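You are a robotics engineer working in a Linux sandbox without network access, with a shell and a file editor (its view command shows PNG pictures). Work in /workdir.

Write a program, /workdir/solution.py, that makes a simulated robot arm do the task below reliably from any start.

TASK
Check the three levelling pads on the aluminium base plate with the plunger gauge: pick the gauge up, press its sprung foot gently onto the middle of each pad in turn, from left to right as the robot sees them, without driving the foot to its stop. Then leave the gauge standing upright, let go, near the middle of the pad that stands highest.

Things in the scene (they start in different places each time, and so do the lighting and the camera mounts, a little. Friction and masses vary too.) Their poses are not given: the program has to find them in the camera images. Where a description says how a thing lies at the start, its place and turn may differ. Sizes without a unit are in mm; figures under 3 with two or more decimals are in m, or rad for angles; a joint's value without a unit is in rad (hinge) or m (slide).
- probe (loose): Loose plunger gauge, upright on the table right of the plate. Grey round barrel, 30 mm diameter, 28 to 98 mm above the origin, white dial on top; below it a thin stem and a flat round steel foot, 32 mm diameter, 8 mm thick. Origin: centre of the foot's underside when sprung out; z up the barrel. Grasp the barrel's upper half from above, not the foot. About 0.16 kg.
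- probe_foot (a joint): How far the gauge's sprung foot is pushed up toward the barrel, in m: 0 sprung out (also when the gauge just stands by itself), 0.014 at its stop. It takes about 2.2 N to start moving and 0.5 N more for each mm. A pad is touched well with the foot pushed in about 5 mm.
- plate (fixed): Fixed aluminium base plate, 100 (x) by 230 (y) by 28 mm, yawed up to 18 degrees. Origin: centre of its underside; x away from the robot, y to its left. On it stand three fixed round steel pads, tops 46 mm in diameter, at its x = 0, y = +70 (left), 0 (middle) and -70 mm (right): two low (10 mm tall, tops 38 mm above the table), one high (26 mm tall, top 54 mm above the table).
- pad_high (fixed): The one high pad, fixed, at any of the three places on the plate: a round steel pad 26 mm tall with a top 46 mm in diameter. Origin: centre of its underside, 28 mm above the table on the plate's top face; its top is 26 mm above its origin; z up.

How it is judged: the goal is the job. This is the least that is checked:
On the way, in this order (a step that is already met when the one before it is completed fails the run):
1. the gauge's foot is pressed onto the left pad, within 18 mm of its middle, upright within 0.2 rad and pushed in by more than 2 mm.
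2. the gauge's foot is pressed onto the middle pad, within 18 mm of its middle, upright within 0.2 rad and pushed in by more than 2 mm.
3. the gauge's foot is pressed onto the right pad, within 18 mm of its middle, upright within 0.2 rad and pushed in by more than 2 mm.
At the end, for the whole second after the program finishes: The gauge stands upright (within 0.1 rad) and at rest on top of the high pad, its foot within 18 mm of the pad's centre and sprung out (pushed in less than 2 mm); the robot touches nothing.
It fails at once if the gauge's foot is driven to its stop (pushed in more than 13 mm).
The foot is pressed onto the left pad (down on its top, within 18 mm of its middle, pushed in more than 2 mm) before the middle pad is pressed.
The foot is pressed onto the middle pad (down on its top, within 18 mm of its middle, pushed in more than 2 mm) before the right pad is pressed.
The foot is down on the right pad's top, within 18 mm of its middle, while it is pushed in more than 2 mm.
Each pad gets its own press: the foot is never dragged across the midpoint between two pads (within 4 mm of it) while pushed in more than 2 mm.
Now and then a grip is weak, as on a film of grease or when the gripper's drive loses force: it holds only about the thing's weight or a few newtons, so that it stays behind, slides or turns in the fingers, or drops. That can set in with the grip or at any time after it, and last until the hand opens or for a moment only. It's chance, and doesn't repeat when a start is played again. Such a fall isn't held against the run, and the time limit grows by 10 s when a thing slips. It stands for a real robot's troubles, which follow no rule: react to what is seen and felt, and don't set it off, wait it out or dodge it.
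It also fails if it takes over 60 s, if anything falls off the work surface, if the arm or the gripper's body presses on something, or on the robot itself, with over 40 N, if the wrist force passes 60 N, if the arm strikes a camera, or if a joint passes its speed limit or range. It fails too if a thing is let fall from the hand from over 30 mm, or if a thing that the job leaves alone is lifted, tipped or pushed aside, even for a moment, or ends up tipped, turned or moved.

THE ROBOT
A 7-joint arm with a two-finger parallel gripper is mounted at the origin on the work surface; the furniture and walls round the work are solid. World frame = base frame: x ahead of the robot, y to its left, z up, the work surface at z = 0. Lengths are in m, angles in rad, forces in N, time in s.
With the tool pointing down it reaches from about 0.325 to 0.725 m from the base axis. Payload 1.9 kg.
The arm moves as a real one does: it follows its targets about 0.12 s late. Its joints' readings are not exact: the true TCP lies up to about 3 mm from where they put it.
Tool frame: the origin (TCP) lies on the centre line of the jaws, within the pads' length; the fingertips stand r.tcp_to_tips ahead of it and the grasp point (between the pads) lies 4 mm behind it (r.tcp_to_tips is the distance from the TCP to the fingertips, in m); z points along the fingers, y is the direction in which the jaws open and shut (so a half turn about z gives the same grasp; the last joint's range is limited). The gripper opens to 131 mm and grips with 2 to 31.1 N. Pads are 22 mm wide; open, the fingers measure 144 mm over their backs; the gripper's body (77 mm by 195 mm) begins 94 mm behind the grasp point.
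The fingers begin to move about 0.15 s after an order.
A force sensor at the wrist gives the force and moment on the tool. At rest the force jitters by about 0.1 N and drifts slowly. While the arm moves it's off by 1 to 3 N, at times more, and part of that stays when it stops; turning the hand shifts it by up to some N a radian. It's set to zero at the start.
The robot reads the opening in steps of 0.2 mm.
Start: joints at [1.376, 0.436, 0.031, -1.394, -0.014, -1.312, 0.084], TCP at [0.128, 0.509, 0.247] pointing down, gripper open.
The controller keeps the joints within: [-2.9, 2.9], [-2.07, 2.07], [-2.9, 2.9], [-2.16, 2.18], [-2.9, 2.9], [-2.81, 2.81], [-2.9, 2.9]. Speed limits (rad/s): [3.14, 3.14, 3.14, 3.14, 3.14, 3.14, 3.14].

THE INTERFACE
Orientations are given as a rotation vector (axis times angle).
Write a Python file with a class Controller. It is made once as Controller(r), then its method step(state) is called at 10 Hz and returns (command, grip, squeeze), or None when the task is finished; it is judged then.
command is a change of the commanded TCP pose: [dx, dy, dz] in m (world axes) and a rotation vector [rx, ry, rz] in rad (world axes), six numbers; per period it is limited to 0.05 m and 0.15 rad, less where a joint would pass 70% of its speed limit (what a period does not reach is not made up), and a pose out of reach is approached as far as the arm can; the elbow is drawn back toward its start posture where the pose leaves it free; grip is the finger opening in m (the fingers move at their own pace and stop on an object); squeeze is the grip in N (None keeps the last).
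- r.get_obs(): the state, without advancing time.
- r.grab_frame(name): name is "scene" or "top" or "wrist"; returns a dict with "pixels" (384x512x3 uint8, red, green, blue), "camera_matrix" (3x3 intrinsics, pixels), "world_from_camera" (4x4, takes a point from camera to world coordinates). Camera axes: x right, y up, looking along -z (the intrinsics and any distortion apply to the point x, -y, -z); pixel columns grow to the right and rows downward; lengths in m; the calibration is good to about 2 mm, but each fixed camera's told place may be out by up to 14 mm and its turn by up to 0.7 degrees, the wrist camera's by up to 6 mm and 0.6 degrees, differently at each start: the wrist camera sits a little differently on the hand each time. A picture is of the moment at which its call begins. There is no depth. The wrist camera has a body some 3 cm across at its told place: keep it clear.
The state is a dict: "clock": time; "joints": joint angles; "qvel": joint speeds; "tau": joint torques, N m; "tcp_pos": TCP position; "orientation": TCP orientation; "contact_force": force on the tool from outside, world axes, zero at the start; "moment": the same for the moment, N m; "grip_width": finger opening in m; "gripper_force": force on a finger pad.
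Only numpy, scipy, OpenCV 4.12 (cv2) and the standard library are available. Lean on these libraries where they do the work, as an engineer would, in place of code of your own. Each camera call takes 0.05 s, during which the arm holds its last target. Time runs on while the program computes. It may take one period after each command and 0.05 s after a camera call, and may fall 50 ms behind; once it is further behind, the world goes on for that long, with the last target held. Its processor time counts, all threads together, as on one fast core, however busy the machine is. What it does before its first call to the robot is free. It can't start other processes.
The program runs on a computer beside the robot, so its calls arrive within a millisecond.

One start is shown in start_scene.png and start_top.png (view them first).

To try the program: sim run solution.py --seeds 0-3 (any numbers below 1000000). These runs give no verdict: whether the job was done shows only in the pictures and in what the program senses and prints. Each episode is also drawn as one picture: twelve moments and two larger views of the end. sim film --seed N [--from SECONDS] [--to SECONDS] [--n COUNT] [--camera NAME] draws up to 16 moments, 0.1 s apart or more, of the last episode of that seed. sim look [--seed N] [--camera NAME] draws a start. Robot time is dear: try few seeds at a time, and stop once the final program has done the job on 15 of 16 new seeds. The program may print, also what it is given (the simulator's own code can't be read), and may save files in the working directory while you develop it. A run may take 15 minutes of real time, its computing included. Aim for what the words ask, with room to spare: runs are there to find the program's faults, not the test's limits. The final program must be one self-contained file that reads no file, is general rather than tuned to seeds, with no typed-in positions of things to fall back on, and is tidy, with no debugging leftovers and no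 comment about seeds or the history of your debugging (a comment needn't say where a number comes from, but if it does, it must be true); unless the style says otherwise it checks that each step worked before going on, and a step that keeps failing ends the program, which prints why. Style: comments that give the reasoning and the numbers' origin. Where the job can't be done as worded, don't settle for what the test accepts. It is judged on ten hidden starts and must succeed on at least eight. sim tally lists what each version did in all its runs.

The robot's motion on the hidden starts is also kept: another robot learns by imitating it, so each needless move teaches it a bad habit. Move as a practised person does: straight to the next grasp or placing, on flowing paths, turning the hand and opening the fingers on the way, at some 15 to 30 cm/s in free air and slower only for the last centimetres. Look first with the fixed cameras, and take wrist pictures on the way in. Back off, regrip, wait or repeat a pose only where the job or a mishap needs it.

View /workdir/start_scene.png

View /workdir/start_top.png

```bash
cd /workdir; ls -la; sim --help; sim run --help; sim look --help; sim film --help; nproc; python3 -V
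```

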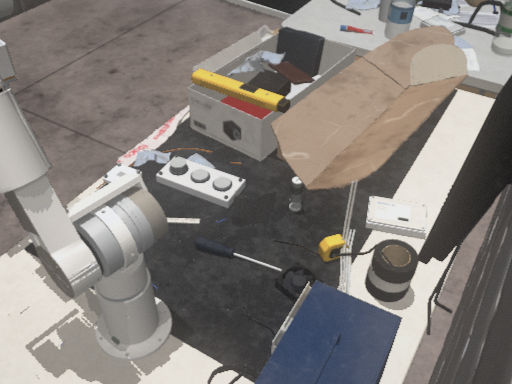

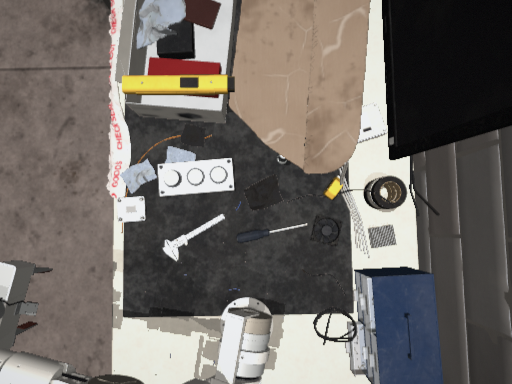

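```text
total 568
drwxr-xr-x  3 agent agent   4096 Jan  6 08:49 .
drwxr-xr-x 23 root  root    4096 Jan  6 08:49 ..
drwxr-xr-x  2 agent agent   4096 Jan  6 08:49 pics
-rw-r--r--  1 agent agent 315211 Jan  1  1970 start_scene.png
-rw-r--r--  1 agent agent 251797 Jan  1  1970 start_top.png
usage: sim [-h] {run,look,film,tally} ...

positional arguments:
  {run,look,film,tally}

options:
  -h, --help            show this help message and exit
usage: sim run [-h] [--seeds SEEDS] [--film] program

positional arguments:
  program

options:
  -h, --help     show this help message and exit
  --seeds SEEDS
  --film
usage: sim look [-h] [--seed SEED] [--camera CAMERA]

options:
  -h, --help       show this help message and exit
  --seed SEED
  --camera CAMERA
usage: sim film [-h] [--seed SEED] [--from START] [--to STOP] [--n N]
                [--camera CAMERA]

options:
  -h, --help       show this help message and exit
  --seed SEED
  --from START
  --to STOP
  --n N
  --camera CAMERA
4
Python 3.13.15
```

```bash
cd /workdir; mkdir -p data; cat > grab.py <<'E'
import numpy as np, pickle, os, glob
class Controller:
    def __init__(s,r):
        s.r=r
        d={n:r.grab_frame(n) for n in ("scene","top","wrist")}
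        d['obs']=r.get_obs()
        n=len(glob.glob('data/s*.pkl'))
        pickle.dump(d,open('data/s%02d.pkl'%n,'wb'))
        np.set_printoptions(precision=4,suppress=True)
        if n<2:
            print(r.tcp_to_tips,[a for a in dir(r) if a[0]!='_'],d['obs'])
            for k in ("scene","top","wrist"): print(k,{a:b for a,b in d[k].items() if a!='pixels'})
    def step(s,st): return None
E
sim run grab.py --seeds 0-7; ls data pics
```

```text
seed 0: ran (1.45 s)
  peaks (forces smoothed over 0.04 s; joint_speed as a share of its limit): {'wrist_N': 0.12, 'joint_speed': 0.0}
seed 1: ran (1.45 s)
  peaks (forces smoothed over 0.04 s; joint_speed as a share of its limit): {'wrist_N': 0.12, 'joint_speed': 0.0}
seed 2: ran (1.45 s)
  peaks (forces smoothed over 0.04 s; joint_speed as a share of its limit): {'wrist_N': 0.12, 'joint_speed': 0.0}
  printed:
    0.008 ['Unreachable', 'get_obs', 'grab_frame', 'tcp_to_tips'] {'clock': 0.15, 'joints': array([ 1.3757,  0.4449,  0.0327, -1.3939, -0.0118, -1.3125,  0.0837]), 'qvel': array([-0.0001,  0.0001,  0.0009, -0.0002,  0.0003, -0.0019,  0.0006]), 'tau': array([  0.0152, -24.5203,  -1.6733,   9.7606,  -0.633 ,   0.0268,
             0.0492]), 'tcp_pos': array([0.127 , 0.509 , 0.2415]), 'orientation': array([ 2.4737,  1.9293, -0.0138]), 'contact_force': array([-0.1336, -0.0852, -0.1126]), 'moment': array([0.0106, 0.0103, 0.0031]), 'gripper_force': 0.0, 'grip_width': 0.131211}
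    scene {'camera_matrix': array([[515.4277,   0.    , 250.9207],
           [  0.    , 515.4277, 196.7701],
           [  0.    ,   0.    ,   1.    ]]), 'world_from_camera': array([[ 0.5149,  0.5879, -0.6239, -0.4093],
           [-0.8572,  0.3497, -0.3779, -0.5266],
           [-0.004 ,  0.7294,  0.6841,  0.9417],
           [ 0.    ,  0.    ,  0.    ,  1.    ]])}
    top {'camera_matrix': array([[438.6415,   0.    , 255.3572],
           [  0.    , 438.6415, 186.8424],
           [  0.    ,   0.    ,   1.    ]]), 'world_from_camera': array([[-0.0306,  0.9951, -0.0939,  0.2953],
           [-0.9995, -0.0312, -0.0048, -0.0265],
           [-0.0077,  0.0937,  0.9956,  1.3893],
           [ 0.    ,  0.    ,  0.    ,  1.    ]])}
    wrist {'camera_matrix': array([[430.327 ,   0.    , 260.307 ],
           [  0.    , 430.327 , 193.4708],
           [  0.    ,   0.    ,   1.    ]]), 'world_from_camera': array([[ 0.9699,  0.2336,  0.0695,  0.1707],
           [-0.2437,  0.9326,  0.2663,  0.5809],
           [-0.0026, -0.2752,  0.9614,  0.4105],
           [ 0.    ,  0.    ,  0.    ,  1.    ]])}
seed 3: ran (1.45 s)
  peaks (forces smoothed over 0.04 s; joint_speed as a share of its limit): {'wrist_N': 0.12, 'joint_speed': 0.0}
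  printed:
    0.008 ['Unreachable', 'get_obs', 'grab_frame', 'tcp_to_tips'] {'clock': 0.15, 'joints': array([ 1.3757,  0.4449,  0.0328, -1.3939, -0.0118, -1.3125,  0.0837]), 'qvel': array([ 0.0001, -0.0008,  0.0023,  0.0007, -0.0003, -0.0021,  0.0002]), 'tau': array([  0.0055, -24.5701,  -1.6923,   9.7338,  -0.6   ,   0.0699,
             0.0395]), 'tcp_pos': array([0.1269, 0.509 , 0.2415]), 'orientation': array([ 2.4737,  1.9293, -0.0138]), 'contact_force': array([-0.22  , -0.0442, -0.0621]), 'moment': array([-0.0121,  0.0093,  0.0031]), 'gripper_force': 0.0, 'grip_width': 0.131211}
    scene {'camera_matrix': array([[515.4277,   0.    , 250.9207],
           [  0.    , 515.4277, 196.7701],
           [  0.    ,   0.    ,   1.    ]]), 'world_from_camera': array([[ 0.5458,  0.5628, -0.6208, -0.3971],
           [-0.8376,  0.3869, -0.3857, -0.5132],
           [ 0.0232,  0.7305,  0.6826,  0.9466],
           [ 0.    ,  0.    ,  0.    ,  1.    ]])}
    top {'camera_matrix': array([[438.6415,   0.    , 255.3572],
           [  0.    , 438.6415, 186.8424],
           [  0.    ,   0.    ,   1.    ]]), 'world_from_camera': array([[-0.0122,  0.997 , -0.0765,  0.3096],
           [-0.9999, -0.0121,  0.0019, -0.0265],
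           [ 0.0009,  0.0766,  0.9971,  1.3826],
           [ 0.    ,  0.    ,  0.    ,  1.    ]])}
    wrist {'camera_matrix': array([[430.327 ,   0.    , 260.307 ],
           [  0.    , 430.327 , 193.4708],
           [  0.    ,   0.    ,   1.    ]]), 'world_from_camera': array([[ 0.9699,  0.2336,  0.0695,  0.1707],
           [-0.2437,  0.9326,  0.2663,  0.5809],
           [-0.0026, -0.2752,  0.9614,  0.4105],
           [ 0.    ,  0.    ,  0.    ,  1.    ]])}
seed 4: ran (1.45 s)
  peaks (forces smoothed over 0.04 s; joint_speed as a share of its limit): {'wrist_N': 0.12, 'joint_speed': 0.0}
seed 5: ran (1.45 s)
  peaks (forces smoothed over 0.04 s; joint_speed as a share of its limit): {'wrist_N': 0.12, 'joint_speed': 0.0}
seed 6: ran (1.45 s)
  peaks (forces smoothed over 0.04 s; joint_speed as a share of its limit): {'wrist_N': 0.12, 'joint_speed': 0.0}
seed 7: ran (1.45 s)
  peaks (forces smoothed over 0.04 s; joint_speed as a share of its limit): {'wrist_N': 0.12, 'joint_speed': 0.0}
8 run
data:
s00.pkl
s01.pkl
s02.pkl
s03.pkl
s04.pkl
s05.pkl
s06.pkl
s07.pkl

pics:
```

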